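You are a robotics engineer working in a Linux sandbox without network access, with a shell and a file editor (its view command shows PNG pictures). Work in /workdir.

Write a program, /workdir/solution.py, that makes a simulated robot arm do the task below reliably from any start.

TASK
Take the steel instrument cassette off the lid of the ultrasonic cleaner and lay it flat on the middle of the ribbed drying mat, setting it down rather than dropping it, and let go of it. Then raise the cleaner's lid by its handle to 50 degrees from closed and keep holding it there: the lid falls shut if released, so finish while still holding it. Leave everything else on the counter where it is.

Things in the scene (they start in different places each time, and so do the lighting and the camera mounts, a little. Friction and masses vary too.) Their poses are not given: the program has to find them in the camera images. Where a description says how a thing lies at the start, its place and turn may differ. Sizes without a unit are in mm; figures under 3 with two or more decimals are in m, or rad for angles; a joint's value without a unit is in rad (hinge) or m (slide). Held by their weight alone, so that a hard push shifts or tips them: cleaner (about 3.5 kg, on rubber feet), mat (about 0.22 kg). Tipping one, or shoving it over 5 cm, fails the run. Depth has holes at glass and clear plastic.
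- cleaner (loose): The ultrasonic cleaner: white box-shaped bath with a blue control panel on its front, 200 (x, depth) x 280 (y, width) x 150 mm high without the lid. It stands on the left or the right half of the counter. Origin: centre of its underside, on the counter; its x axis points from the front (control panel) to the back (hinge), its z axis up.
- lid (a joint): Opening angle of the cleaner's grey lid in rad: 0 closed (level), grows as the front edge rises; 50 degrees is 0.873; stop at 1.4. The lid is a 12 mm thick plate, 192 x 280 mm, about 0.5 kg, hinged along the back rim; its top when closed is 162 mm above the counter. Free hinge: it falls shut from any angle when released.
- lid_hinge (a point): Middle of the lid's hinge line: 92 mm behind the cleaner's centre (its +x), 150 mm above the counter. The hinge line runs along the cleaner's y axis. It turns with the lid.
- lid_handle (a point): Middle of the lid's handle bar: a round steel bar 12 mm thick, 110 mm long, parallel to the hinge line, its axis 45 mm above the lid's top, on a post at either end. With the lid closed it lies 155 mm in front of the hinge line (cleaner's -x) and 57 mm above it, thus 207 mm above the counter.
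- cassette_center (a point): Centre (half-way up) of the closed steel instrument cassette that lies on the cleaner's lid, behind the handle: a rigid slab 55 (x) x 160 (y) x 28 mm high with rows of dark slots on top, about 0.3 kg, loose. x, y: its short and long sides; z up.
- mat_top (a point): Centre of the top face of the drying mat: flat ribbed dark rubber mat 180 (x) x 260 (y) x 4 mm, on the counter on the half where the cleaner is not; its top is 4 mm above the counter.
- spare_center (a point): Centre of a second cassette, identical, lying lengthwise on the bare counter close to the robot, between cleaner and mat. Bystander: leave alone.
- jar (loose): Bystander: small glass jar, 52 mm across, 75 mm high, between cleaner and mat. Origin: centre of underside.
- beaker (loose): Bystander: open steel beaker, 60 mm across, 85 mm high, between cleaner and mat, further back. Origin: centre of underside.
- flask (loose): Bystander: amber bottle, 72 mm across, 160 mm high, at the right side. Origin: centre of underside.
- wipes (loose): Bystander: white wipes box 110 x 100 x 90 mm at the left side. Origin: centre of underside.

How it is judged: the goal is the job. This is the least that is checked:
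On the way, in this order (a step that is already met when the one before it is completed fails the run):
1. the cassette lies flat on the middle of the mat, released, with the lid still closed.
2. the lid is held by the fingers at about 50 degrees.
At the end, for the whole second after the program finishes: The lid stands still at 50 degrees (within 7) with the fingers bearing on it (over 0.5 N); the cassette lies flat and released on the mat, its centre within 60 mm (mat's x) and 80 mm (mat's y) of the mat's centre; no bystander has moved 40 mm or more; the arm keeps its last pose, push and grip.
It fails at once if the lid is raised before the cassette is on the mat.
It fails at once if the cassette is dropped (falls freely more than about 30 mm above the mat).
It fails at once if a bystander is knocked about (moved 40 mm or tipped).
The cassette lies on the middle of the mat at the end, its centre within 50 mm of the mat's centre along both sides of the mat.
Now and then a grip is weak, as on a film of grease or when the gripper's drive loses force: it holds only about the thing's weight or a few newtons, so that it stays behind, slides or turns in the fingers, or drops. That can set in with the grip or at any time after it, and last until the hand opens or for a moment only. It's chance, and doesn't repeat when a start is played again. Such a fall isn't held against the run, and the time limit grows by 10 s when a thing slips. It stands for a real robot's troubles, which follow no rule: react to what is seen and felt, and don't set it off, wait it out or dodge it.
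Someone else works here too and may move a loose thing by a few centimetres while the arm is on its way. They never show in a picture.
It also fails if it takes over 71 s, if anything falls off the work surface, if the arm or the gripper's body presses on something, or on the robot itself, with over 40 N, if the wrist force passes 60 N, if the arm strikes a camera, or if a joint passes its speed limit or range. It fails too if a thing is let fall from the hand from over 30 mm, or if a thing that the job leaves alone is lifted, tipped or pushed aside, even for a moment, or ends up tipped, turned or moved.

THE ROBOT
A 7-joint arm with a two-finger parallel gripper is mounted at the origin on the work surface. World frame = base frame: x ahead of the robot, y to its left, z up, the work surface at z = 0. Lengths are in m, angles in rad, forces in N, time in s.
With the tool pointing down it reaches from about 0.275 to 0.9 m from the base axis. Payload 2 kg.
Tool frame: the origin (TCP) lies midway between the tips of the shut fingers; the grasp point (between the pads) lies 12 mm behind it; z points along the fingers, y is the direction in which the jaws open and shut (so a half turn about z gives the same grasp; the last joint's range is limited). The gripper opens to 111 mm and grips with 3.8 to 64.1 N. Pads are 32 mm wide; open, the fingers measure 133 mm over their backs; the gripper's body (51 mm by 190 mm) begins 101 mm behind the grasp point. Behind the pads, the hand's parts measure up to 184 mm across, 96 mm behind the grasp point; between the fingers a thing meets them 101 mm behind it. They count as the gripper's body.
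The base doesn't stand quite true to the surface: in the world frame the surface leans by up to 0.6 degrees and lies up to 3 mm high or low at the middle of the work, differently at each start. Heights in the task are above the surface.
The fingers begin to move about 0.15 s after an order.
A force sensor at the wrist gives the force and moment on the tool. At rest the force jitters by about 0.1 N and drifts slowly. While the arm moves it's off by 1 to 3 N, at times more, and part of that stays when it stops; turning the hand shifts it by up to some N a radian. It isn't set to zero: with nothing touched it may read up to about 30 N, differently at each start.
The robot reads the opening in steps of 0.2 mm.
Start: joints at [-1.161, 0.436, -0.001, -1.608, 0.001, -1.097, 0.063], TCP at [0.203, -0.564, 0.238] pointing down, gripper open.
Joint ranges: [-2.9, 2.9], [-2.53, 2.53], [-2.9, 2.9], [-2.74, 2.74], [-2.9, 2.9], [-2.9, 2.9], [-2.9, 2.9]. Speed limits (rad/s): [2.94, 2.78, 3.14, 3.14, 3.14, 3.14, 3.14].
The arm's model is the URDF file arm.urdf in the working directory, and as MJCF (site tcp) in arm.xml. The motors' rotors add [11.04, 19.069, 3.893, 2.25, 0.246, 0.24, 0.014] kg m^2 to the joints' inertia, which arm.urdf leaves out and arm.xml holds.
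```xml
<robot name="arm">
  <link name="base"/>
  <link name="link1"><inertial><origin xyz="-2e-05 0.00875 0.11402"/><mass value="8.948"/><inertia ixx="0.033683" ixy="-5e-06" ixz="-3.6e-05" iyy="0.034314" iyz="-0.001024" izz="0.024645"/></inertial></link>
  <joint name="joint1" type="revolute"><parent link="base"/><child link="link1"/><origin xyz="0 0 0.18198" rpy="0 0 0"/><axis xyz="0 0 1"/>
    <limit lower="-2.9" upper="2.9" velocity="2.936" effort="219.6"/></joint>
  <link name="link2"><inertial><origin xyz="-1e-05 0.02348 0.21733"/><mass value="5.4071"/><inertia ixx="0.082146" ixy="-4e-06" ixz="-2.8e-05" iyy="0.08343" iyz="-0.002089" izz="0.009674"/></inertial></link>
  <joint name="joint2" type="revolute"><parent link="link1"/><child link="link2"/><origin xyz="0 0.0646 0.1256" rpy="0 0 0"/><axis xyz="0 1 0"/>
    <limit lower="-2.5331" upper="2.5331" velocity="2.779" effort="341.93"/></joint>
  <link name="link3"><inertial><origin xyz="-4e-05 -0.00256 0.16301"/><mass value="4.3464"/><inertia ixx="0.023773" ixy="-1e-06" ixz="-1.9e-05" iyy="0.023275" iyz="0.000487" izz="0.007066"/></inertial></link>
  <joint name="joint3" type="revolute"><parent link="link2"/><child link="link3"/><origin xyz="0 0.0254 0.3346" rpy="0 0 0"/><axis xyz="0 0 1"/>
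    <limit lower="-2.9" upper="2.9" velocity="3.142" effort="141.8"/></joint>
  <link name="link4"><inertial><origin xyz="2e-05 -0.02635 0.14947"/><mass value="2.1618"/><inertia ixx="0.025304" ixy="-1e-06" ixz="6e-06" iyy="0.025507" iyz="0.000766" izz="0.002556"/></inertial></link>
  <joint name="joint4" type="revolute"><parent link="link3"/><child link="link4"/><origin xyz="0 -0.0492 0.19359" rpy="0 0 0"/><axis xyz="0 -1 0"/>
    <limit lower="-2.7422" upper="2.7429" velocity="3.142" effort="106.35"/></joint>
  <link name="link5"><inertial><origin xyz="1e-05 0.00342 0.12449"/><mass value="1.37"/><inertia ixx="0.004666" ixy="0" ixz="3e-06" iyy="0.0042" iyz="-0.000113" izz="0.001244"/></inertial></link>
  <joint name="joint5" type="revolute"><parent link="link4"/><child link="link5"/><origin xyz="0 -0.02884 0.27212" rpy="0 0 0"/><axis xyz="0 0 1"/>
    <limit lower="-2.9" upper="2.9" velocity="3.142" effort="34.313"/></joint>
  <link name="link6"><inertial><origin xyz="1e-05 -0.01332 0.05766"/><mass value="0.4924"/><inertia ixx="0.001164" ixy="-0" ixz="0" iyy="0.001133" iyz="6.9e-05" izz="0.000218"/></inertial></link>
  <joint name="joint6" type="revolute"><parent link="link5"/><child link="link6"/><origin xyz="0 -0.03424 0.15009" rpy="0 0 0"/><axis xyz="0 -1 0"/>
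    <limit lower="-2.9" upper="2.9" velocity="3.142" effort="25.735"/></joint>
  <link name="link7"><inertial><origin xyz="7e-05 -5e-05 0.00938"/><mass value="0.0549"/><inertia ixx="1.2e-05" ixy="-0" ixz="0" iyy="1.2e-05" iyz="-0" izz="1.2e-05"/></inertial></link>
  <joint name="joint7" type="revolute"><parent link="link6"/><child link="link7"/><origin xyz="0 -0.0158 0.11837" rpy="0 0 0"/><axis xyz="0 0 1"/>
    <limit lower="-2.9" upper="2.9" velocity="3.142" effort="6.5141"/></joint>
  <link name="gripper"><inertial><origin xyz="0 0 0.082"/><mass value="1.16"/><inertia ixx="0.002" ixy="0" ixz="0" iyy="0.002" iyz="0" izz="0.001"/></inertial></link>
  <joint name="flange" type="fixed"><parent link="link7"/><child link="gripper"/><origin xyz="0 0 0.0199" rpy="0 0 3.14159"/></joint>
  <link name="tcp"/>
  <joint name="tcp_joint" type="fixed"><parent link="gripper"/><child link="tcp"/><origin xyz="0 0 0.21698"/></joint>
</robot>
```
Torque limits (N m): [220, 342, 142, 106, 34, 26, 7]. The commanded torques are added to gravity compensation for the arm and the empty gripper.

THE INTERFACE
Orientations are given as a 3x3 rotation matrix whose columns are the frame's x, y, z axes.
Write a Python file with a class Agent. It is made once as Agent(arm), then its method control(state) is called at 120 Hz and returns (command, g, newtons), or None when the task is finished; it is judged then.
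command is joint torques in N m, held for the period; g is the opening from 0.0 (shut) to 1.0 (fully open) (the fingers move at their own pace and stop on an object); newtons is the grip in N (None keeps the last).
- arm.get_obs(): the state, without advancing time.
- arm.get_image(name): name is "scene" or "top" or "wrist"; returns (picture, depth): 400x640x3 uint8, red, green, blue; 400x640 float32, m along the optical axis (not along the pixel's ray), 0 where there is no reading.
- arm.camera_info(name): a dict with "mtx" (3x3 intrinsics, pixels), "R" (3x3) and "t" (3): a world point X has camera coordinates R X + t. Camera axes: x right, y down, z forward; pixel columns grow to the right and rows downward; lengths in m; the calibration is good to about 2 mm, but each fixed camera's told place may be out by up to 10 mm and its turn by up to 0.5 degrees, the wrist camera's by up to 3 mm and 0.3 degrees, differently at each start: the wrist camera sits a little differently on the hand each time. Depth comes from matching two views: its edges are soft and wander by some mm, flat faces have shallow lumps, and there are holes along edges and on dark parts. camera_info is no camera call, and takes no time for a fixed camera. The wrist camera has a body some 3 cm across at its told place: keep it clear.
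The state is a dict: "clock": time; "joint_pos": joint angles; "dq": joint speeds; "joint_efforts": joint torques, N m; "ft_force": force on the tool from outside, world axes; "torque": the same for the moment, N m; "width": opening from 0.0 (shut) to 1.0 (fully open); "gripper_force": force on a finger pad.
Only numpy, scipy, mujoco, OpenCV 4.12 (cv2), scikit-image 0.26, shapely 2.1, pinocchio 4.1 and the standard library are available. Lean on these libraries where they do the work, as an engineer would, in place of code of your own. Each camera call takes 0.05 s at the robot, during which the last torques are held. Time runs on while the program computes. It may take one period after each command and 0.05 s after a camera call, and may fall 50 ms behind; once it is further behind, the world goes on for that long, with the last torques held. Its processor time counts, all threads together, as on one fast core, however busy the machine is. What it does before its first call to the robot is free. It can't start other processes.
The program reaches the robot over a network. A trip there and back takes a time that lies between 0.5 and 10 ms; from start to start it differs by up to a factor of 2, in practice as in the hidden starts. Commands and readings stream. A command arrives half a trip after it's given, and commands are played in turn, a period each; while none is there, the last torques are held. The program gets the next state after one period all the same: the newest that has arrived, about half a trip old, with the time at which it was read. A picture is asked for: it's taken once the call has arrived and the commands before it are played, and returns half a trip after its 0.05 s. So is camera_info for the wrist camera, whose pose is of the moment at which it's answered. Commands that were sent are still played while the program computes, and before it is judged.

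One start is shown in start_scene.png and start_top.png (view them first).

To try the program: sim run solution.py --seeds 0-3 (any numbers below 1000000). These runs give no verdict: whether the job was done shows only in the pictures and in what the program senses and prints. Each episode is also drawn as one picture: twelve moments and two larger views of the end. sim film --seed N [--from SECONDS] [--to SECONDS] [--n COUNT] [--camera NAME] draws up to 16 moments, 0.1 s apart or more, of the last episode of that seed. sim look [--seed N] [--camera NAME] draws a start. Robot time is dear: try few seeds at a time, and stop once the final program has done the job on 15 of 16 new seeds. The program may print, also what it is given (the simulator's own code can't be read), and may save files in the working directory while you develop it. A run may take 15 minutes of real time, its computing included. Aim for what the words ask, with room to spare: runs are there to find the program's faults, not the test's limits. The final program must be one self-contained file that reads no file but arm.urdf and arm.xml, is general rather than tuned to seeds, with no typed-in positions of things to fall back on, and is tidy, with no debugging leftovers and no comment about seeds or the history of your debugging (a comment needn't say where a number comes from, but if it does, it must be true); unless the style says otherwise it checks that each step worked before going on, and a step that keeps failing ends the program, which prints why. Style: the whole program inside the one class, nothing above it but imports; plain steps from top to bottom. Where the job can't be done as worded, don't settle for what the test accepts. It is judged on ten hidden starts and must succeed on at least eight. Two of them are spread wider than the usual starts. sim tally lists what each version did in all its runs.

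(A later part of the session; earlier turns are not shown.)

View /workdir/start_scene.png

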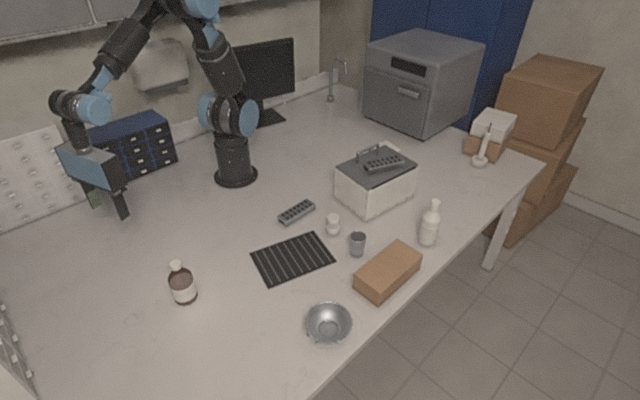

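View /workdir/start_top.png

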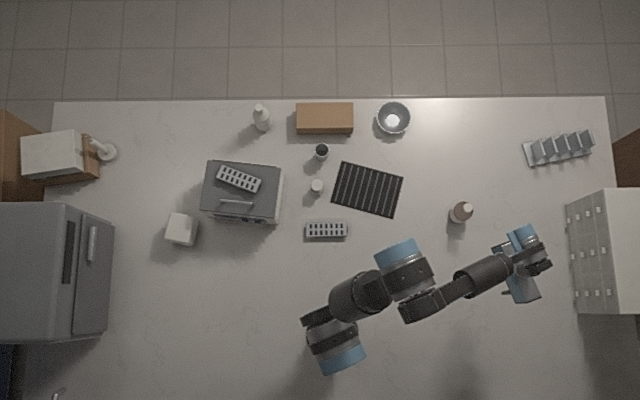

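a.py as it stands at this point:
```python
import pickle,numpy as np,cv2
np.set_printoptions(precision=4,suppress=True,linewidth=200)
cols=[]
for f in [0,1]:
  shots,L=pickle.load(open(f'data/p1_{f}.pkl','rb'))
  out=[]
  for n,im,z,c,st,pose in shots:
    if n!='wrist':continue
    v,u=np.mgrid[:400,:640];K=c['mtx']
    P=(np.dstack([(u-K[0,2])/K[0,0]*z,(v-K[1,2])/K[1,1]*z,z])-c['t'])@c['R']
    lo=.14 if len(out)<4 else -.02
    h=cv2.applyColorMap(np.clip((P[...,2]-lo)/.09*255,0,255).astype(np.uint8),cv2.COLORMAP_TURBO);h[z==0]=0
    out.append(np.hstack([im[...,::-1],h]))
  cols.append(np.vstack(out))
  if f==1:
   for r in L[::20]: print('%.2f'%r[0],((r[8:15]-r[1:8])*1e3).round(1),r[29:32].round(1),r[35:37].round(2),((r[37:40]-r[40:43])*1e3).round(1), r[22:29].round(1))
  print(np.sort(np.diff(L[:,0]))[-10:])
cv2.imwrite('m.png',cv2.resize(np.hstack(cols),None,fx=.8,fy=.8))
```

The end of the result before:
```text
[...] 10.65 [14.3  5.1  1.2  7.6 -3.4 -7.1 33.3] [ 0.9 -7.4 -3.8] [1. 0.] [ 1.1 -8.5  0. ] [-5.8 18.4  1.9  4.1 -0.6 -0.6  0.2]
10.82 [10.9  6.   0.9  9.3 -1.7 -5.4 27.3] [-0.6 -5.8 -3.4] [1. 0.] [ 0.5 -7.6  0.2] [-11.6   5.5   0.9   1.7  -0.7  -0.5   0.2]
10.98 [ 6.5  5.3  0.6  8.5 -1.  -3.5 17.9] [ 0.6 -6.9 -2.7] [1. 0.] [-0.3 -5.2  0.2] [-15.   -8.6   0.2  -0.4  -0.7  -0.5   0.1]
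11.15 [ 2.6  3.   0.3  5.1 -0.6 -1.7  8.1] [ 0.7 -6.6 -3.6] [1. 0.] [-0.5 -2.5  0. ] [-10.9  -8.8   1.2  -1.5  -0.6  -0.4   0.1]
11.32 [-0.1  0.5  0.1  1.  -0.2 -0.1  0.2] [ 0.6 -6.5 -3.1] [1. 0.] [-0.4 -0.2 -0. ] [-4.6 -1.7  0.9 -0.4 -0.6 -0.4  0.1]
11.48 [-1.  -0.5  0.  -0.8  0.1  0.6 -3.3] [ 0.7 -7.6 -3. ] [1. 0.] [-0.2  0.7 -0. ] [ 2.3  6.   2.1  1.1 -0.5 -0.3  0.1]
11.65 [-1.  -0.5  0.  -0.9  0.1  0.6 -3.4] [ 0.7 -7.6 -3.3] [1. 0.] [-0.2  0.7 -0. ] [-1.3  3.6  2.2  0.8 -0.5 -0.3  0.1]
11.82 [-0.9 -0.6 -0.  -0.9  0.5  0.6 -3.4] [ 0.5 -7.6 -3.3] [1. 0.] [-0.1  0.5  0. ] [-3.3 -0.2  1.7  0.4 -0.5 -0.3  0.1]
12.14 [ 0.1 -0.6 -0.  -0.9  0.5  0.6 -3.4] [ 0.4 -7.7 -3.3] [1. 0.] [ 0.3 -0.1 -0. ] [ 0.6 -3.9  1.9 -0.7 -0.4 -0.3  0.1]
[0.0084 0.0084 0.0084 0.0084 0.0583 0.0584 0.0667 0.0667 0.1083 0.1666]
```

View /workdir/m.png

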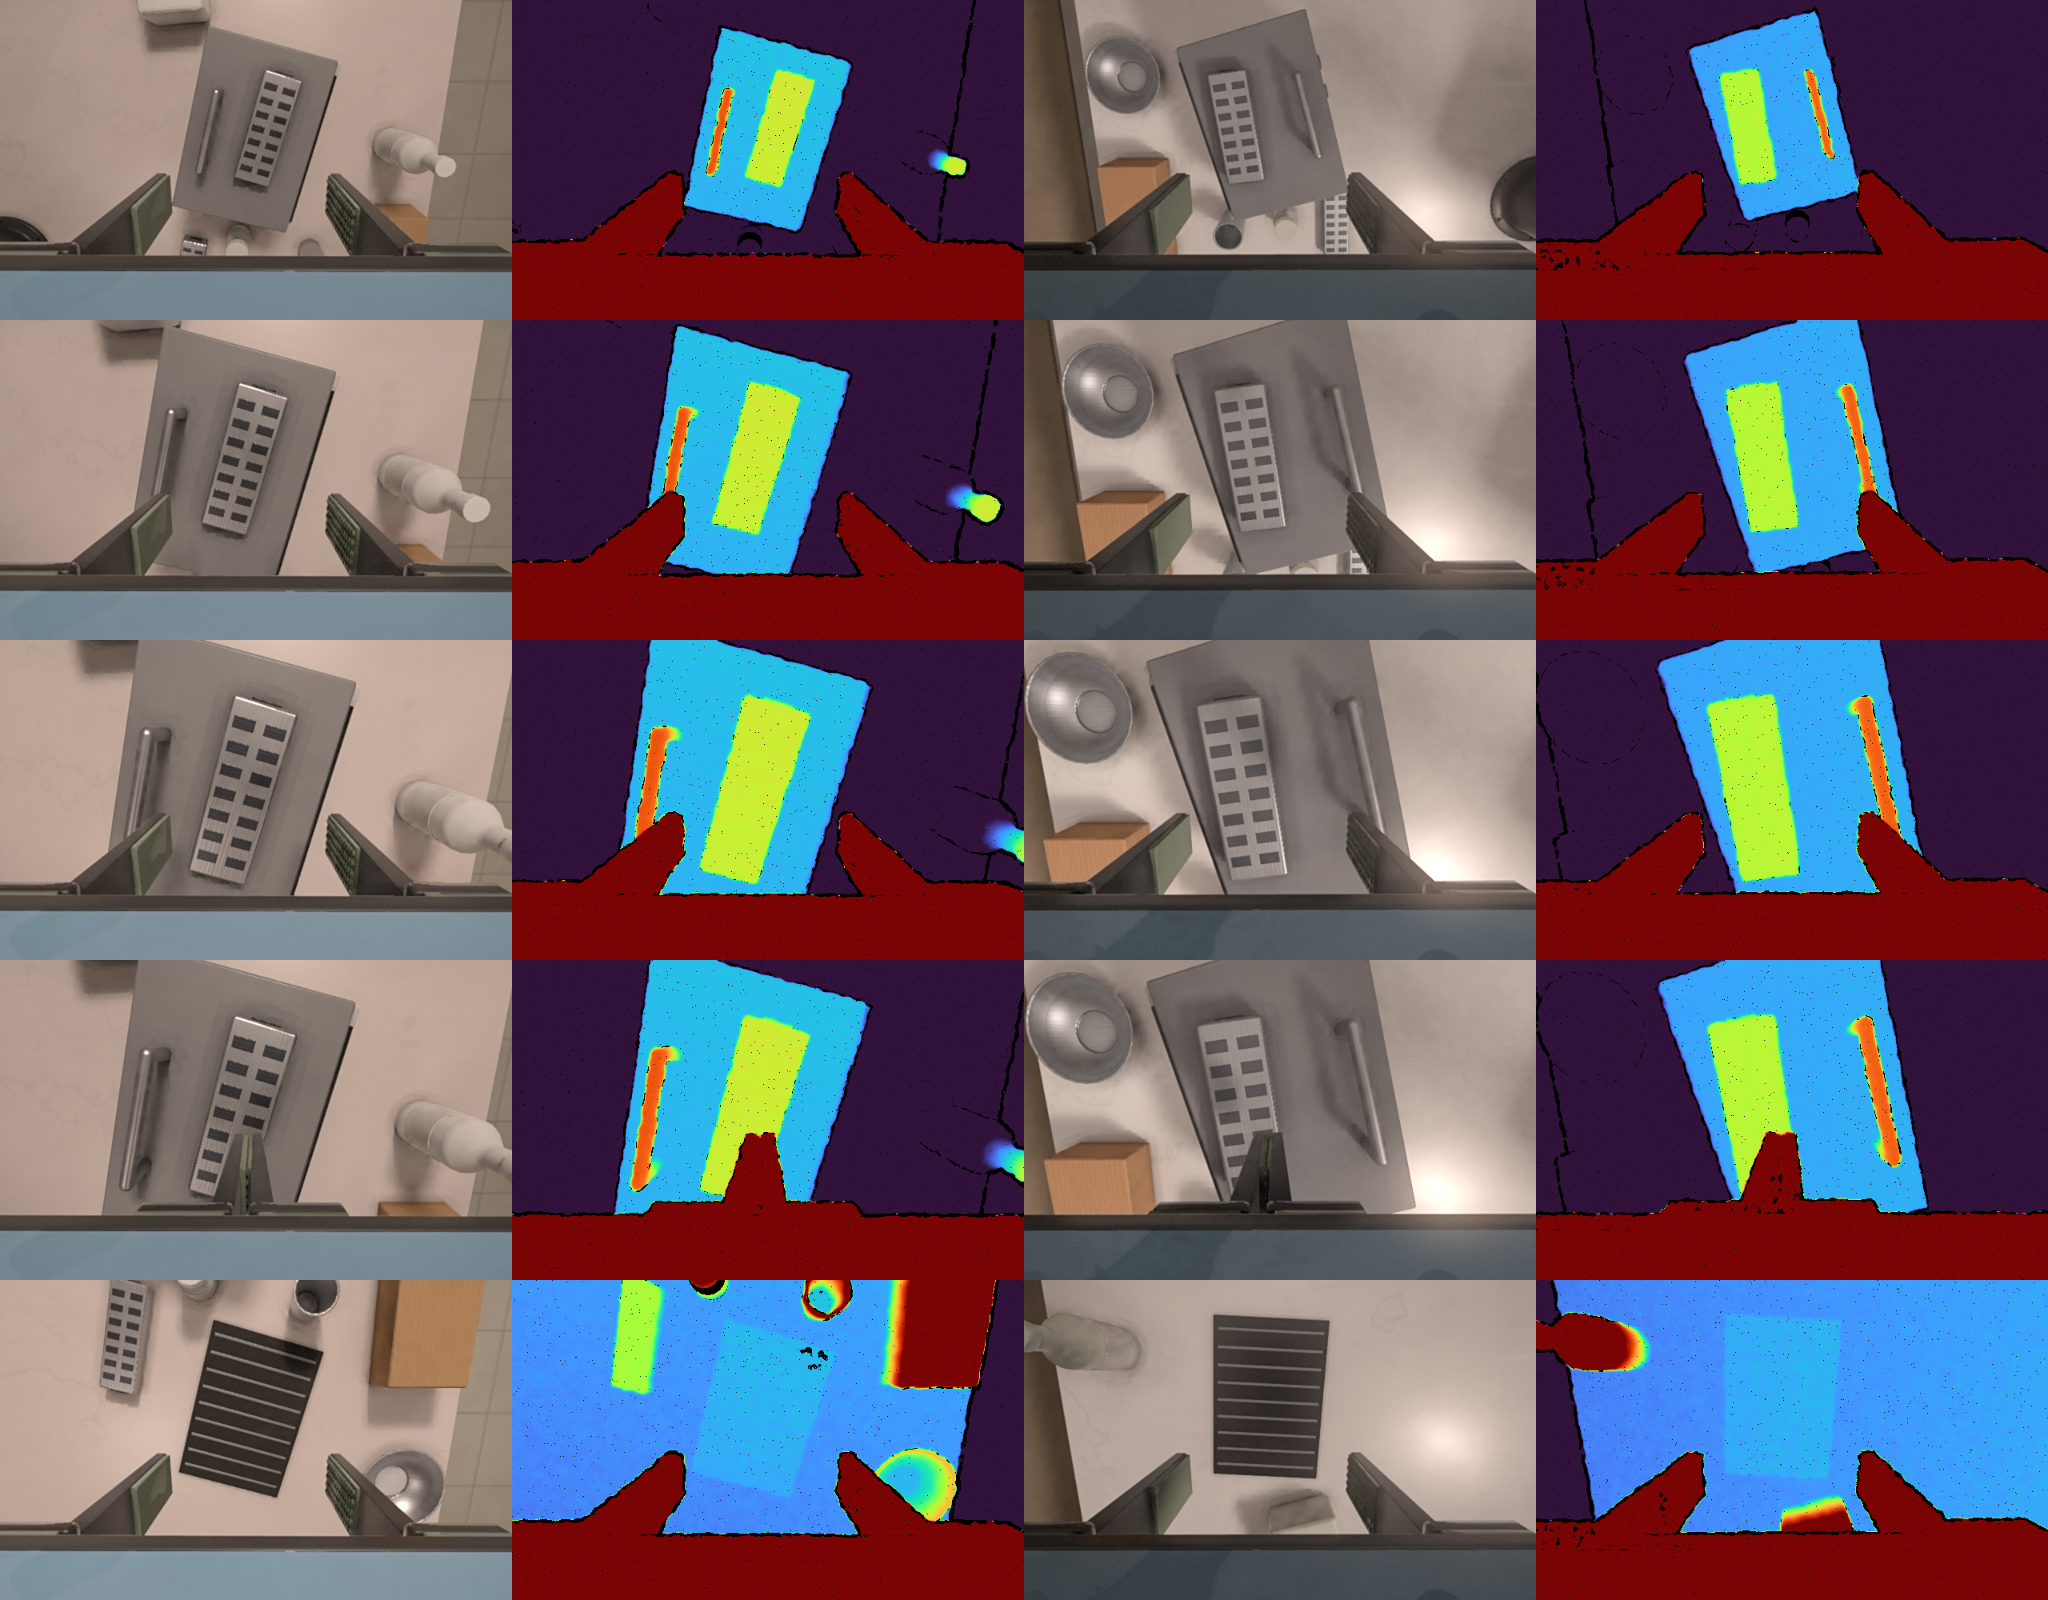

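```bash
cd /workdir; cat > solution.py <<'E'
from types import SimpleNamespace

import cv2
import mujoco
import numpy as np
from scipy.spatial.transform import Rotation


class Agent:
    """Moves the cassette from the cleaner's lid to the mat, then holds the lid at 50 degrees.

    The job is a generator that yields once per control period. The hand always points
    down, so its pose is (x, y, z, yaw); the jaws close at right angles to the yaw.
    """

    DT = 1 / 120
    TRIES = 5

    # The things, in m and rad.
    LID_SIZE = (0.280, 0.192)
    LID_TOP = 0.162
    LID_GOAL = np.radians(50)
    BAR_THICKNESS = 0.012
    BAR_ABOVE_LID = 0.045
    BAR_AHEAD_OF_HINGE = 0.155
    BAR_ABOVE_HINGE = 0.057
    CASSETTE_LENGTH, CASSETTE_WIDTH, CASSETTE_HEIGHT = 0.160, 0.055, 0.028
    MAT_SIZE = (0.260, 0.180)

    # The hand.
    STROKE = 0.111
    HOVER_Z = 0.26
    SEARCH_Z = 0.37
    CASSETTE_BITE = 0.022       # fingertips below the cassette's top
    BAR_BITE = 0.021            # fingertips below the bar's axis

    def __init__(self, arm):
        self.arm = arm
        self.model = mujoco.MjModel.from_xml_path("arm.xml")
        self.data = mujoco.MjData(self.model)
        self.state = self.pose = self.q_ref = self.force = None
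        self.dq_ref, self.integral = np.zeros(7), np.zeros(7)
        self.gap_order, self.grip_order = self.STROKE, 30.0
        self.cleaner = self.mat = self.spare = None
        self.job = self.do_job()

    def control(self, state):
        self.state = state
        if self.pose is None:
            position, rotation, _ = self.kinematics(state["joint_pos"])
            self.pose = np.r_[position, np.arctan2(rotation[1, 0], rotation[0, 0])]
            self.q_ref = self.inverse_kinematics(self.pose, np.array(state["joint_pos"]))
            self.force = np.array(state["ft_force"])
        self.force = self.force + 0.3 * (state["ft_force"] - self.force)
        try:
            next(self.job)
        except StopIteration:
            return None
        except RuntimeError as reason:
            self.say(f"giving up: {reason}")
            return None
        return self.servo(), self.gap_order / self.STROKE, self.grip_order

    def say(self, text):
        print(f"{self.state['clock']:5.1f} s  {text}")

    # ------------------------------------------------------------------ the job

    def do_job(self):
        yield from self.survey()
        yield from self.put_cassette_on_mat()
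        yield from self.open_lid()

    def survey(self):
        """Find cleaner and mat roughly, and note which cassette is the spare."""
        views = [(yield from self.look("top")), (yield from self.look("scene"))]
        self.cleaner = yield from self.find_cleaner(views)
        self.mat = yield from self.find_mat(views, (0.55, 0.0), 0.75)
        if self.cleaner is None or self.mat is None:
            raise RuntimeError("the fixed cameras don't show both the cleaner and the mat")
        between = (self.cleaner.centre + self.mat.centre) / 2
        yield from self.travel(between, self.SEARCH_Z, np.sign(self.cleaner.centre[1]) * np.pi / 2,
                               either_way=False)
        view = yield from self.look("wrist")
        on_counter = [face for face in self.find_cassettes(view) if face.centre[2] < self.LID_TOP / 2]
        if on_counter:
            self.spare = max(on_counter, key=lambda face: face.length).centre
        else:
            self.say("the spare cassette is not in view")

    def put_cassette_on_mat(self):
        place = self.cleaner.centre
        for tries_left in range(self.TRIES, -1, -1):
            cassette, view = yield from self.search_cassette(place)
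            if (yield from self.lies_on_mat(cassette, view)):
                return
            if tries_left and (yield from self.pick_cassette(cassette, view)):
                yield from self.lay_cassette()
            place = self.pose
        raise RuntimeError("the cassette could not be laid on the middle of the mat")

    def search_cassette(self, place):
        """Look at the given place first, then all along the way on which it can have fallen."""
        between = (self.cleaner.centre + self.mat.centre) / 2
        for spot in (place, between, self.cleaner.centre, self.mat.centre):
            yield from self.travel(spot, self.SEARCH_Z, self.pose[3])
            view = yield from self.look("wrist")
            cassette = self.our_cassette(view)
            if cassette is not None:
                return cassette, view
        raise RuntimeError("the cassette is nowhere to be seen")

    def lies_on_mat(self, cassette, view):
        if cassette.centre[2] > self.LID_TOP / 2:
            return False
        yield from self.update_mat(view)
        offset = self.in_frame(cassette.centre, self.mat.centre, self.mat.yaw)
        self.say(f"cassette is {np.round(offset * 1000)} mm from the mat's centre")
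        return (cassette.whole and np.abs(offset[:2]).max() < 0.025 and cassette.tilt < 0.06
                and abs(offset[2] - self.CASSETTE_HEIGHT) < 0.008)

    def pick_cassette(self, cassette, view):
        """Line up over the cassette, grip it across its width and lift it. True if it is held."""
        for _ in range(self.TRIES):
            grasp, gap = self.plan_grasp(cassette, view)
            if cassette.whole and self.is_over(grasp):
                break
            yield from self.travel(grasp, self.HOVER_Z, grasp[3], either_way=False)
            view = yield from self.look("wrist")
            cassette = self.our_cassette(view)
            if cassette is None:
                return self.failed("lost sight of the cassette")
        else:
            return self.failed("could not line up over the cassette")

        yield from self.set_jaws(gap)
        if not (yield from self.descend(grasp)) and self.pose[2] > grasp[2] + 0.008:
            return (yield from self.back_off("the fingers met something on the way down"))
        seen = self.cassette_in_jaws((yield from self.look("wrist")))
        expected = self.in_frame(cassette.centre, grasp, grasp[3])
        if seen is None or np.abs(seen.offset - expected)[:2].max() > 0.012:
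            return (yield from self.back_off("the cassette has moved"))

        yield from self.set_jaws(0.0, 45.0)
        if not self.holds(self.CASSETTE_WIDTH):
            return (yield from self.back_off("no firm grip on the cassette"))
        gripped_at = self.pose.copy()
        yield from self.move(gripped_at + [0, 0, 0.018, 0], speed=0.08)
        lifted = self.cassette_in_jaws((yield from self.look("wrist")))
        if (not self.holds(self.CASSETTE_WIDTH) or lifted is None
                or lifted.offset[2] < seen.offset[2] - 0.004 or lifted.tilt > seen.tilt + 0.08):
            if self.gap() > self.CASSETTE_WIDTH / 2:
                yield from self.descend(gripped_at)
            return (yield from self.back_off("the cassette slips in the fingers"))
        yield from self.rise()
        return True

    def lay_cassette(self):
        """Carry the cassette to the mat, lower it until it bears on it, and let go."""
        target = np.r_[self.mat.centre[:2], self.HOVER_Z, self.hand_yaw(self.mat.centre, self.mat.yaw)]
        for _ in range(self.TRIES):
            if self.gap() < self.CASSETTE_WIDTH / 2:
                return (yield from self.back_off("the cassette fell out of the hand"))
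            yield from self.move(target)
            view = yield from self.look("wrist")
            yield from self.update_mat(view)
            held = self.cassette_in_jaws(view)
            along = 0.0 if held is None else held.offset[0]
            target[3] = self.hand_yaw(self.mat.centre, self.mat.yaw)
            target[:2] = (self.mat.centre - along * self.heading(target[3]))[:2]
            if np.linalg.norm(target[:2] - self.pose[:2]) < 0.015:
                break

        target[2] = self.mat.centre[2] + self.CASSETTE_HEIGHT - self.CASSETTE_BITE
        yield from self.descend(target - [0, 0, 0.007, 0], limit=4.0)
        if self.pose[2] > target[2] + 0.006:
            self.say("the cassette hangs low or askew: easing it down in a light grip")
            yield from self.set_jaws(0.0, 5.0)
            yield from self.move(target, speed=0.04, limit=15.0)
        yield from self.release()

    def open_lid(self):
        for _ in range(self.TRIES):
            handle = yield from self.grip_handle()
            if handle is not None and (yield from self.raise_lid(handle)):
                return
        raise RuntimeError("the lid could not be raised and held")

    def grip_handle(self):
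        """Line up over the bar and close on it. Returns the handle, or None."""
        yield from self.set_jaws(self.STROKE)
        yield from self.travel(self.cleaner.centre, self.SEARCH_Z, self.cleaner.yaw)
        for _ in range(self.TRIES):
            handle = self.find_handle((yield from self.look("wrist")))
            if handle is None:
                return self.failed("the handle is not in view")
            grasp = np.r_[handle.centre - [0, 0, self.BAR_BITE], self.hand_yaw(handle.centre, handle.yaw)]
            if self.is_over(grasp):
                break
            yield from self.travel(grasp, self.HOVER_Z, grasp[3])
        else:
            return self.failed("could not line up over the handle")

        yield from self.set_jaws(0.06)
        if not (yield from self.descend(grasp)):
            return (yield from self.back_off("the fingers met something beside the handle"))
        again = self.find_handle((yield from self.look("wrist")))
        if again is None or np.any(np.abs(self.in_frame(again.centre, handle.centre, handle.yaw)[:2])
                                   > (0.02, 0.005)):
            return (yield from self.back_off("the cleaner has moved"))

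        handle.unloaded = self.force.copy()
        yield from self.set_jaws(0.02)
        self.gap_order, self.grip_order = 0.0, 25.0
        for _ in self.ticks(0.6):
            self.give_way(handle, handle.back)
            yield
        if not self.holds(self.BAR_THICKNESS):
            return (yield from self.back_off("no firm grip on the handle"))
        return handle

    def raise_lid(self, handle):
        """Swing the lid up and check its angle with the camera. True if it is held there."""
        swung, missing = 0.0, self.LID_GOAL
        for _ in range(3):
            swung = yield from self.swing(handle, swung, swung + missing)
            angle = self.lid_angle((yield from self.look("wrist")), handle, swung)
            if angle is None or not self.holds(self.BAR_THICKNESS):
                break
            missing = self.LID_GOAL - angle
            if abs(missing) < np.radians(2):
                self.say(f"holding the lid at {np.degrees(angle):.1f} degrees")
                return True
        if self.gap() > self.BAR_THICKNESS / 2:
            yield from self.swing(handle, swung, 0.0)
        return (yield from self.back_off("the lid did not stay in the fingers"))

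    def swing(self, handle, start, end):
        """Lead the bar round the hinge; it turns between the pads. Returns the angle reached."""
        angle = start
        for share in self.ramp(0.6 + 3.0 * abs(end - start)):
            before, angle = angle, start + share * (end - start)
            radius = self.bar_from_hinge(handle, angle)
            self.pose[:3] += radius - self.bar_from_hinge(handle, before)
            self.give_way(handle, radius / np.linalg.norm(radius))
            yield
            if self.gap() < self.BAR_THICKNESS / 2 or np.linalg.norm(self.force - handle.unloaded) > 25:
                break
        return angle

    def bar_from_hinge(self, handle, angle):
        ahead, above = self.BAR_AHEAD_OF_HINGE, self.BAR_ABOVE_HINGE
        return ((above * np.sin(angle) - ahead * np.cos(angle)) * handle.back
                + [0, 0, ahead * np.sin(angle) + above * np.cos(angle)])

    def give_way(self, handle, direction):
        """Yield to force along the direction and along the bar, so the cleaner isn't dragged."""
        for axis in (direction, self.heading(handle.yaw)):
            push = (self.force - handle.unloaded) @ axis
            self.pose[:3] += 0.002 * (push - np.clip(push, -3.5, 3.5)) * self.DT * axis

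    def failed(self, why):
        self.say(why)

    def back_off(self, why):
        self.say(why)
        yield from self.release()

    # ------------------------------------------------------------------ seeing

    def look(self, camera):
        """Come to rest and take a picture: brightness and a world point for each pixel."""
        yield from self.settle()
        info = self.arm.camera_info(camera)
        picture, depth = self.arm.get_image(camera)
        depth = cv2.medianBlur(depth, 5)
        rows, columns = np.indices(depth.shape, dtype=np.float32)
        to_world = (info["R"].T @ np.linalg.inv(info["mtx"])).astype(np.float32)
        rays = cv2.transform(cv2.merge([columns, rows, np.ones_like(rows)]), to_world)
        origin = (-info["R"].T @ info["t"]).astype(np.float32)
        yield
        return SimpleNamespace(grey=cv2.cvtColor(picture, cv2.COLOR_RGB2GRAY), valid=depth > 0,
                               origin=origin, rays=rays, points=origin + rays * depth[..., None])

    def fit_rectangle(self, xy, votes, size, around, reach):
        """The rectangle of this size with votes of +1 inside it and of -1 just outside.

        Hidden parts have no votes and don't count. Returns None if nothing fits well.
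        """
        cell, rim = 0.006, 0.024
        count = int(2 * reach / cell)
        corner = np.asarray(around[:2]) - reach
        index = np.floor((xy - corner) / cell).astype(int)
        inside = np.all((index >= 0) & (index < count), axis=1)
        flat = index[inside] @ (count, 1)
        total, number = (np.bincount(flat, weights, count * count) for weights in (votes[inside], None))
        grid = (total / np.maximum(number, 1)).reshape(count, count).astype(np.float32)

        half = int((np.hypot(*size) / 2 + rim) / cell)
        x, y = np.mgrid[-half:half + 1, -half:half + 1] * cell
        best = None
        for yaw in np.radians(np.arange(0, 180, 3)):
            outside = np.maximum(np.abs(x * np.cos(yaw) + y * np.sin(yaw)) - size[0] / 2,
                                 np.abs(y * np.cos(yaw) - x * np.sin(yaw)) - size[1] / 2)
            template = np.where(outside < rim, np.clip(-outside / cell, -1, 1), 0).astype(np.float32)
            scores = cv2.filter2D(grid, -1, template, borderType=cv2.BORDER_CONSTANT)
            _, score, _, peak = cv2.minMaxLoc(scores)
            if best is None or score > best[0]:
                best = score, yaw, peak[::-1], template
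            yield
        score, yaw, peak, template = best
        attainable = cv2.filter2D(np.abs(grid), -1, np.abs(template), borderType=cv2.BORDER_CONSTANT)[peak]
        support = cv2.filter2D(grid, -1, np.maximum(template, 0), borderType=cv2.BORDER_CONSTANT)[peak]
        if score < 0.6 * attainable or support * cell ** 2 < 0.15 * np.prod(size):
            return None
        return SimpleNamespace(centre=np.r_[corner + (np.array(peak) + 0.5) * cell, 0.0], yaw=yaw)

    def find_cleaner(self, views):
        points = np.vstack([view.points[view.valid] for view in views])
        points = points[(points[:, 2] < self.LID_TOP + 0.07) & (points[:, 0] > 0.2)]
        votes = np.where(points[:, 2] > self.LID_TOP - 0.035, 1.0, -1.0)
        return (yield from self.fit_rectangle(points[:, :2], votes, self.LID_SIZE, (0.55, 0.0), 0.75))

    def find_mat(self, views, around, reach):
        """The mat is the dark rectangle at counter height."""
        places, votes, heights = [], [], []
        for view in views:
            low = view.valid & (np.abs(view.points[..., 2]) < 0.022)
            low &= np.abs(view.points[..., :2] - np.float32(around[:2])).max(axis=2) < reach
            if low.sum() < 500:
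                return None
            rib = max(3, int(8 / view.origin[2]) | 1)
            smooth = cv2.morphologyEx(view.grey, cv2.MORPH_OPEN, np.ones((rib, rib), np.uint8))[low]
            dark = smooth < 0.5 * np.percentile(smooth, 70)
            places.append(view.points[low])
            votes.append(np.where(dark, 1.0, -1.0))
            yield
        places, votes = np.vstack(places), np.concatenate(votes)
        mat = yield from self.fit_rectangle(places[:, :2], votes, self.MAT_SIZE, around, reach)
        if mat is not None:
            local = self.in_frame(places, mat.centre, mat.yaw)
            mat.centre[2] = np.median(local[np.all(np.abs(local[:, :2]) < np.array(self.MAT_SIZE) / 2, axis=1), 2])
        return mat

    def update_mat(self, view):
        mat = yield from self.find_mat([view], self.mat.centre, 0.3)
        if mat is not None:
            self.mat = mat

    def find_cassettes(self, view):
        """All upward faces that are as wide as a cassette and no longer."""
        smooth = cv2.blur(view.points, (3, 3))
        normals = np.cross(cv2.Sobel(smooth, -1, 1, 0), cv2.Sobel(smooth, -1, 0, 1))
        level = view.valid & (normals[..., 2] ** 2 > 0.55 * np.einsum("ijk,ijk->ij", normals, normals))
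        level = cv2.morphologyEx(level.astype(np.uint8), cv2.MORPH_OPEN, np.ones((5, 5), np.uint8))
        _, labels, stats, _ = cv2.connectedComponentsWithStats(level, connectivity=4)
        faces = []
        for label in np.flatnonzero(stats[1:, cv2.CC_STAT_AREA] > 500) + 1:
            points = view.points[::2, ::2][labels[::2, ::2] == label]
            middle, axes = self.principal_axes(points)
            local = (points - middle) @ axes.T
            corners = cv2.boxPoints(cv2.minAreaRect(local[:, :2].astype(np.float32))) @ axes[:2] + middle
            short, long = sorted((corners[1] - corners[0], corners[2] - corners[1]), key=np.linalg.norm)
            length, width = np.linalg.norm(long), np.linalg.norm(short)
            if (0.07 < length < self.CASSETTE_LENGTH + 0.01 and -0.017 < width - self.CASSETTE_WIDTH < 0.007
                    and local[:, 2].std() < 0.002):
                faces.append(SimpleNamespace(
                    centre=corners.mean(axis=0), axis=long / length, yaw=np.arctan2(long[1], long[0]),
                    length=length, whole=length > self.CASSETTE_LENGTH - 0.02,
                    tilt=np.arccos(min(1.0, abs(axes[2, 2])))))
        return faces

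    def our_cassette(self, view):
        faces = self.find_cassettes(view)
        if self.spare is not None and faces:
            distances = [np.linalg.norm(face.centre - self.spare) for face in faces]
            if min(distances) < 0.07:
                del faces[np.argmin(distances)]
        return min(faces, key=lambda face: np.linalg.norm(face.centre[:2] - self.pose[:2]), default=None)

    def cassette_in_jaws(self, view):
        """The cassette between the fingers, with the offset of its top's centre from the tips.

        The hand hides one end, so the centre is reckoned from the other.
        """
        for face in self.find_cassettes(view):
            axis = face.axis * np.sign(face.axis @ self.heading(self.pose[3]))
            centre = face.centre + axis * (face.length - self.CASSETTE_LENGTH) / 2
            face.offset = self.in_frame(centre, self.pose, self.pose[3])
            if np.all(np.abs(face.offset) < (0.08, 0.03, 0.05)):
                return face
        return None

    def plan_grasp(self, cassette, view):
        """The grasp nearest the cassette's centre at which the hand is clear of other things."""
        hand = cv2.dilate((view.points[..., 2] > self.pose[2] - 0.01).astype(np.uint8), np.ones((13, 13)))
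        points = view.points[::2, ::2][(view.valid & (hand == 0))[::2, ::2]]
        local = np.abs(self.in_frame(points, cassette.centre, cassette.yaw))
        others = points[((local[:, 0] > self.CASSETTE_LENGTH / 2 + 0.02)
                         | (local[:, 1] > self.CASSETTE_WIDTH / 2 + 0.006))
                        & (points[:, 2] > cassette.centre[2] - self.CASSETTE_BITE + 0.004)]
        nearest = self.hand_yaw(cassette.centre, cassette.yaw)
        yaws = [yaw for yaw in (nearest, nearest + np.pi, nearest - np.pi)
                if self.wrist_allows(cassette.centre, yaw)]
        for shift in (0.0, 0.02, -0.02, 0.04, -0.04, 0.055, -0.055):
            for yaw in yaws:
                tips = cassette.centre + shift * cassette.axis - [0, 0, self.CASSETTE_BITE]
                x, y, z = self.in_frame(others, tips, yaw).T
                body = (np.abs(x) < 0.034) & (np.abs(y) < 0.103) & (z > 0.098)
                camera = (np.abs(x - 0.072) < 0.035) & (np.abs(y) < 0.035) & (z > 0.168)
                for gap in (0.085, 0.068):
                    fingers = (np.abs(x) < 0.021) & (np.abs(y) < gap / 2 + 0.015)
                    if np.count_nonzero(fingers | body | camera) < 5:
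                        return np.r_[tips, yaw], gap
        raise RuntimeError("the cassette can't be gripped without touching something else")

    def find_handle(self, view):
        """The bar of the closed lid: its centre, its yaw and the direction towards the hinge."""
        height = np.where(view.valid, view.points[..., 2], 0)
        near = np.linalg.norm(view.points[..., :2] - np.float32(self.cleaner.centre[:2]), axis=2) < 0.2
        lid = view.points[near & (np.abs(height - self.LID_TOP) < 0.012)]
        if len(lid) < 2000:
            return None
        bar_z = np.median(lid[:, 2]) + self.BAR_ABOVE_LID
        band = (near & (np.abs(height - bar_z - 0.003) < 0.007)).astype(np.uint8)
        band = cv2.morphologyEx(band, cv2.MORPH_OPEN, np.ones((3, 3), np.uint8))
        band = cv2.morphologyEx(band, cv2.MORPH_CLOSE, np.ones((5, 5), np.uint8))
        _, labels, stats, _ = cv2.connectedComponentsWithStats(band)
        for label in np.flatnonzero(stats[1:, cv2.CC_STAT_AREA] > 200) + 1:
            points = view.points[(labels == label) & (np.abs(height - bar_z) < 0.012)]
            middle, axes = self.principal_axes(points[:, :2])
            along, across = axes @ (points[:, :2] - middle).T
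            if 0.075 < np.ptp(along) < 0.135 and across.std() < 0.006:
                centre = middle + axes[0] * (along.max() + along.min()) / 2
                back = axes[1] * np.sign(axes[1] @ (lid[:, :2].mean(axis=0) - centre))
                return SimpleNamespace(centre=np.r_[centre, bar_z], back=np.r_[back, 0],
                                       yaw=np.arctan2(axes[0, 1], axes[0, 0]))
        return None

    def lid_angle(self, view, handle, expected):
        """The slope of the lid's top, or None if it isn't about where it is expected."""
        hinge = handle.centre - self.bar_from_hinge(handle, 0.0)
        points = view.points[::2, ::2][view.valid[::2, ::2]] - hinge
        back, up = points @ handle.back, points[:, 2]
        along = up * np.sin(expected) - back * np.cos(expected)
        above = up * np.cos(expected) + back * np.sin(expected) - (self.BAR_ABOVE_HINGE - self.BAR_ABOVE_LID)
        points = points[(np.abs(points @ self.heading(handle.yaw)) < 0.12)
                        & (along > 0.04) & (along < 0.14) & (np.abs(above) < 0.016)]
        for tolerance in (0.005, 0.002, 0.002):
            if len(points) < 300:
                return None
            middle, axes = self.principal_axes(points)
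            points = points[np.abs((points - middle) @ axes[2]) < tolerance]
        return np.arccos(min(1.0, abs(axes[2, 2])))

    @staticmethod
    def principal_axes(points):
        """The mean, and the axes as rows, the longest first."""
        return points.mean(axis=0, dtype=float), np.linalg.eigh(np.cov(points.T))[1].T[::-1]

    @staticmethod
    def heading(yaw):
        return np.array([np.cos(yaw), np.sin(yaw), 0.0])

    @staticmethod
    def in_frame(points, origin, yaw):
        return (points - origin[:3]) @ Rotation.from_euler("z", yaw).as_matrix()

    # ------------------------------------------------------------------ gripping

    def gap(self):
        return self.state["width"] * self.STROKE

    def holds(self, thickness):
        return abs(self.gap() - thickness) < 0.004 and self.state["gripper_force"] > 0.5 * self.grip_order

    def set_jaws(self, gap, newtons=30.0):
        """Order an opening and wait until the fingers stand still."""
        if (gap, newtons) == (self.gap_order, self.grip_order):
            return
        self.gap_order, self.grip_order = gap, newtons
        yield from self.ticks(0.2)
        for _ in range(15):
            before = self.gap()
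            yield from self.ticks(0.1)
            if abs(self.gap() - before) < 0.0005:
                return

    def release(self):
        yield from self.set_jaws(min(self.gap() + (0.02 if self.gap_order == 0 else 0.0), self.STROKE))
        yield from self.rise()
        self.gap_order = self.STROKE

    # ------------------------------------------------------------------ moving

    def wrist_allows(self, place, yaw):
        return abs(yaw - np.arctan2(place[1], place[0])) < 2.55

    def hand_yaw(self, place, yaw):
        """Of the yaws half a turn apart, the reachable one nearest the hand's."""
        choices = [choice for choice in yaw + np.pi * np.arange(-3, 4) if self.wrist_allows(place, choice)]
        return min(choices, key=lambda choice: abs(choice - self.pose[3]))

    def is_over(self, pose):
        return (np.linalg.norm(pose[:2] - self.pose[:2]) < 0.008 and abs(pose[3] - self.pose[3]) < 0.1
                and self.pose[2] < self.HOVER_Z + 0.01)

    def travel(self, place, z, yaw, either_way=True):
        yield from self.rise()
        yield from self.move(np.r_[place[:2], z, self.hand_yaw(place, yaw) if either_way else yaw])

    def rise(self):
        if self.pose[2] < self.HOVER_Z - 0.001:
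            yield from self.move(np.r_[self.pose[:2], self.HOVER_Z, self.pose[3]])

    def descend(self, goal, limit=6.0):
        """Go down, slowly at the end. False if a touch stopped the hand."""
        yield from self.settle()
        unloaded = self.force.copy()
        above = np.r_[goal[:2], min(self.pose[2], goal[2] + 0.035), goal[3]]
        return ((yield from self.move(above, 0.25, limit + 4.0, unloaded))
                and (yield from self.move(goal, 0.06, limit, unloaded)))

    def move(self, goal, speed=0.6, limit=np.inf, unloaded=None):
        """Go in a straight line. False if the wrist force changed by more than the limit."""
        start, way = self.pose.copy(), goal - self.pose
        unloaded = self.force.copy() if unloaded is None else unloaded
        distance, turn = np.linalg.norm(way[:3]), abs(way[3])
        duration = max(1.9 * distance / speed, 2.0 * np.sqrt(distance), 1.2 * turn, 1.1 * np.sqrt(turn))
        for share in self.ramp(duration):
            self.pose = start + share * way
            yield
            if np.linalg.norm(self.force - unloaded) > limit:
                self.pose[:3] = self.kinematics(self.state["joint_pos"])[0]
                self.q_ref = self.inverse_kinematics(self.pose, self.q_ref)
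                return False
        return True

    def settle(self):
        yield from self.ticks(0.1)
        for _ in self.ticks(0.5):
            if np.abs(self.state["dq"]).max() < 0.012:
                return
            yield

    def ticks(self, duration):
        return [None] * round(duration / self.DT)

    def ramp(self, duration):
        """Minimum-jerk shares of the way, one for each period."""
        time = np.linspace(0, 1, round(duration / self.DT) + 2)[1:]
        return time ** 3 * (10 - 15 * time + 6 * time ** 2)

    def kinematics(self, q):
        self.data.qpos[:] = q
        mujoco.mj_kinematics(self.model, self.data)
        mujoco.mj_comPos(self.model, self.data)
        jacobian = np.zeros((6, 7))
        mujoco.mj_jacSite(self.model, self.data, jacobian[:3], jacobian[3:], self.model.site("tcp").id)
        tcp = self.data.site("tcp")
        return tcp.xpos.copy(), tcp.xmat.reshape(3, 3).copy(), jacobian

    def inverse_kinematics(self, pose, q):
        """Damped Newton steps from a nearby q. The third joint stays put, so the elbow stays up."""
        goal = Rotation.from_euler("ZX", [pose[3], np.pi]).as_matrix()
        for _ in range(2):
            position, rotation, jacobian = self.kinematics(q)
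            jacobian[:, 2] = 0
            error = np.r_[pose[:3] - position, Rotation.from_matrix(goal @ rotation.T).as_rotvec()]
            q = q + jacobian.T @ np.linalg.solve(jacobian @ jacobian.T + 1e-4 * np.eye(6), error)
        return q

    def servo(self):
        """Torques that track self.pose: feed-forward and PID, scaled by the arm's inertia."""
        q, dq = self.state["joint_pos"], self.state["dq"]
        q_next = self.inverse_kinematics(self.pose, self.q_ref)
        dq_next = (q_next - self.q_ref) / self.DT
        acceleration = np.clip((dq_next - self.dq_ref) / self.DT, -8, 8)
        error = self.q_ref - self.dq_ref * self.DT - q
        self.q_ref, self.dq_ref = q_next, dq_next
        self.integral = np.clip(self.integral + 4 * error * self.DT, -0.02, 0.02)

        self.data.qpos[:] = q
        mujoco.mj_forward(self.model, self.data)
        torques = np.zeros(7)
        mujoco.mj_mulM(self.model, self.data, torques,
                       acceleration + 400 * (error + self.integral) + 34 * (dq_next - dq))
        return torques
E
cat > dbg_tail.py <<'E'


import pickle, glob, time
Plain = Agent
class Agent(Plain):
    def __init__(s, arm):
        s.shots=[]; s.log=[]; s.msgs=[]
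        Plain.__init__(s, arm)
    def look(s, camera):
        v = yield from Plain.look(s, camera)
        s.shots.append((camera, s.state['clock'], s.pose.copy(), v.grey, v.valid, v.origin, v.points.astype(np.float32)))
        return v
    def say(s,t):
        s.msgs.append((s.state['clock'],t)); Plain.say(s,t)
    def control(s, st):
        try: r = Plain.control(s, st)
        except Exception:
            import traceback; print(traceback.format_exc()); r=None
        s.log.append(np.r_[st['clock'], s.pose, s.kinematics(st['joint_pos'])[0], st['ft_force'], s.gap(), st['gripper_force'], s.gap_order, st['joint_pos']])
        if r is None:
            n=f'data/r_{int(time.time()*1000)%10**8}.pkl'
            print(n, 'cleaner',s.cleaner,'mat',s.mat,'spare',s.spare)
            pickle.dump((s.shots,np.array(s.log),s.msgs),open(n,'wb'))
        return r
E
cat > off.py <<'E'
import pickle,numpy as np,time
from solution import *
np.set_printoptions(precision=4,suppress=True,linewidth=200)
def run(g):
    try:
        while True: next(g)
    except StopIteration as e: return e.value
if __name__=='__main__':
  for f in [0,1]:
    shots,L=pickle.load(open(f'data/p1_{f}.pkl','rb'))
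    class Arm:
        def camera_info(s,n): return s.s[3]
        def get_image(s,n): return s.s[1],s.s[2]
    arm=Arm(); a=Agent(arm); a.state={'dq':np.zeros(7),'clock':0}
    V=[]
    for s in shots:
        arm.s=s; t=time.process_time(); V.append(run(a.look(s[0]))); 
    print('look',time.process_time()-t)
    t=time.process_time();a.cleaner=run(a.find_cleaner(V[:2])); print(a.cleaner,time.process_time()-t)
    t=time.process_time();a.mat=run(a.find_mat(V[:2],(.55,0),.75)); print(a.mat,time.process_time()-t)
    for s,v in list(zip(shots,V))[2:7]:
        a.pose=s[5][:4]
        t=time.process_time();c=a.find_cassettes(v); print(c,time.process_time()-t)
        if c: t=time.process_time();print('   ',a.plan_grasp(c[0],v),time.process_time()-t)
        t=time.process_time();print('   ',a.find_handle(v),time.process_time()-t)
    t=time.process_time();run(a.update_mat(V[6]));print(a.mat,time.process_time()-t)
E
python off.py
```

```text
look 0.03614904500000016
namespace(centre=array([0.565, 0.315, 0.   ]), yaw=np.float64(1.3089969389957472)) 0.3892057459999996
namespace(centre=array([ 0.601 , -0.141 ,  0.0065]), yaw=np.float64(1.3089969389957472)) 0.3830190379999996
[namespace(centre=array([0.5803, 0.3191, 0.191 ]), axis=array([-0.2677, -0.9635, -0.0081]), yaw=np.float64(-1.8418271315118617), length=np.float64(0.152684408375192), whole=np.True_, tilt=np.float64(0.008811895519816261))] 0.14325643700000024
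    (array([0.5803, 0.3191, 0.169 , 1.2998]), 0.085) 0.015993543999999638
    namespace(centre=array([0.4987, 0.3177, 0.2078]), back=array([ 0.9704, -0.2416,  0.    ]), yaw=np.float64(1.326785816159026)) 0.067084001
[namespace(centre=array([0.5799, 0.3192, 0.1907]), axis=array([-0.2803, -0.9599, -0.008 ]), yaw=np.float64(-1.8549406428174493), length=np.float64(0.15546451186512394), whole=np.True_, tilt=np.float64(0.008160837671259037))] 0.08291391299999962
    (array([0.5799, 0.3192, 0.1687, 1.2867]), 0.085) 0.01566696500000031
    namespace(centre=array([0.5035, 0.3338, 0.2077]), back=array([ 0.9671, -0.2544,  0.    ]), yaw=np.float64(1.3135874101800025)) 0.07855385100000012
[namespace(centre=array([0.5797, 0.3195, 0.1906]), axis=array([-0.2785, -0.9604, -0.0084]), yaw=np.float64(-1.8530584439163513), length=np.float64(0.15437229556173115), whole=np.True_, tilt=np.float64(0.00857702370293043))] 0.0591786919999997
    (array([0.5797, 0.3195, 0.1686, 1.2885]), 0.085) 0.003432711999999949
    namespace(centre=array([0.5037, 0.334 , 0.2078]), back=array([ 0.9664, -0.2569,  0.    ]), yaw=np.float64(1.3109972267651504)) 0.025510651000000273
[namespace(centre=array([0.5796, 0.3191, 0.1906]), axis=array([-0.2834, -0.959 , -0.0079]), yaw=np.float64(-1.8581803362408829), length=np.float64(0.15513194384686843), whole=np.True_, tilt=np.float64(0.008429822630790805))] 0.03174634700000034
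    (array([0.5796, 0.3191, 0.1686, 1.2834]), 0.085) 0.0038173330000002004
    namespace(centre=array([0.5   , 0.318 , 0.2078]), back=array([ 0.9706, -0.2406,  0.    ]), yaw=np.float64(1.3277987714485944)) 0.025896174000000105
[namespace(centre=array([ 0.4171, -0.0267,  0.0256]), axis=array([-0.2205, -0.9754, -0.0066]), yaw=np.float64(-1.7931028521297914), length=np.float64(0.15519472066733087), whole=np.True_, tilt=np.float64(0.006627661104142468))] 0.029814076000000078
    (array([ 0.4171, -0.0267,  0.0036,  1.3485]), 0.085) 0.003967283000000155
    None 0.013191652000000165
namespace(centre=array([ 0.604 , -0.144 ,  0.0014]), yaw=np.float64(1.3089969389957472)) 0.15011289399999983
look 0.04621799099999979
namespace(centre=array([ 0.577, -0.171,  0.   ]), yaw=np.float64(1.8325957145940461)) 0.28947141799999976
namespace(centre=array([ 0.601 ,  0.375 , -0.0026]), yaw=np.float64(1.5184364492350666)) 0.3138970169999995
[namespace(centre=array([ 0.6227, -0.1792,  0.1877]), axis=array([-0.1318,  0.9913,  0.0016]), yaw=np.float64(1.7030238380639005), length=np.float64(0.15351345196181918), whole=np.True_, tilt=np.float64(0.005829321909880214)), namespace(centre=array([0.4405, 0.0474, 0.0262]), axis=array([-0.0808,  0.9967, -0.0087]), yaw=np.float64(1.6517095644215802), length=np.float64(0.11645871260320073), whole=np.False_, tilt=np.float64(0.010999489777772395))] 0.10939273900000046
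    (array([ 0.6227, -0.1792,  0.1657, -1.4386]), 0.085) 0.016062234000000508
    namespace(centre=array([ 0.5246, -0.1993,  0.2049]), back=array([0.9632, 0.2689, 0.    ]), yaw=np.float64(1.8430088864617722)) 0.0792378109999996
[namespace(centre=array([ 0.6237, -0.1792,  0.188 ]), axis=array([-0.1412,  0.99  ,  0.001 ]), yaw=np.float64(1.712508975194589), length=np.float64(0.1558295215070993), whole=np.True_, tilt=np.float64(0.008037687908910515))] 0.09609710500000013
    (array([ 0.6237, -0.1792,  0.166 , -1.4291]), 0.085) 0.016086996000000298
    namespace(centre=array([ 0.5264, -0.2042,  0.2051]), back=array([0.9623, 0.2719, 0.    ]), yaw=np.float64(1.84617269685776)) 0.08103675299999935
[namespace(centre=array([ 0.6237, -0.1793,  0.1882]), axis=array([-0.1447,  0.9895,  0.001 ]), yaw=np.float64(1.7160268505185938), length=np.float64(0.1549215376445547), whole=np.True_, tilt=np.float64(0.006481560853920524)), namespace(centre=array([ 0.8525, -0.0644,  0.0707]), axis=array([-0.9999, -0.0048,  0.0098]), yaw=np.float64(-3.1367508236310195), length=np.float64(0.10509453514619309), whole=np.False_, tilt=np.float64(0.011776995016956584))] 0.05908818199999999
    (array([ 0.6237, -0.1793,  0.1662, -1.4256]), 0.085) 0.0038802140000004925
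    namespace(centre=array([ 0.5265, -0.2044,  0.2053]), back=array([0.9593, 0.2825, 0.    ]), yaw=np.float64(1.8572297777129783)) 0.027792305000000184
[namespace(centre=array([ 0.625 , -0.1882,  0.1881]), axis=array([ 0.1342, -0.991 , -0.0014]), yaw=np.float64(-1.436225773205393), length=np.float64(0.13676527747404435), whole=np.False_, tilt=np.float64(0.005074431908115942))] 0.02841658600000052
    (array([ 0.625 , -0.1882,  0.1661, -1.4362]), 0.085) 0.004184644000000404
    namespace(centre=array([ 0.5246, -0.1974,  0.2054]), back=array([0.9613, 0.2756, 0.    ]), yaw=np.float64(1.8499707546975004)) 0.030505965999999773
[] 0.029384706000000094
    None 0.012748050999999982
namespace(centre=array([0.61  , 0.354 , 0.0008]), yaw=np.float64(1.5184364492350666)) 0.14424373800000012
```

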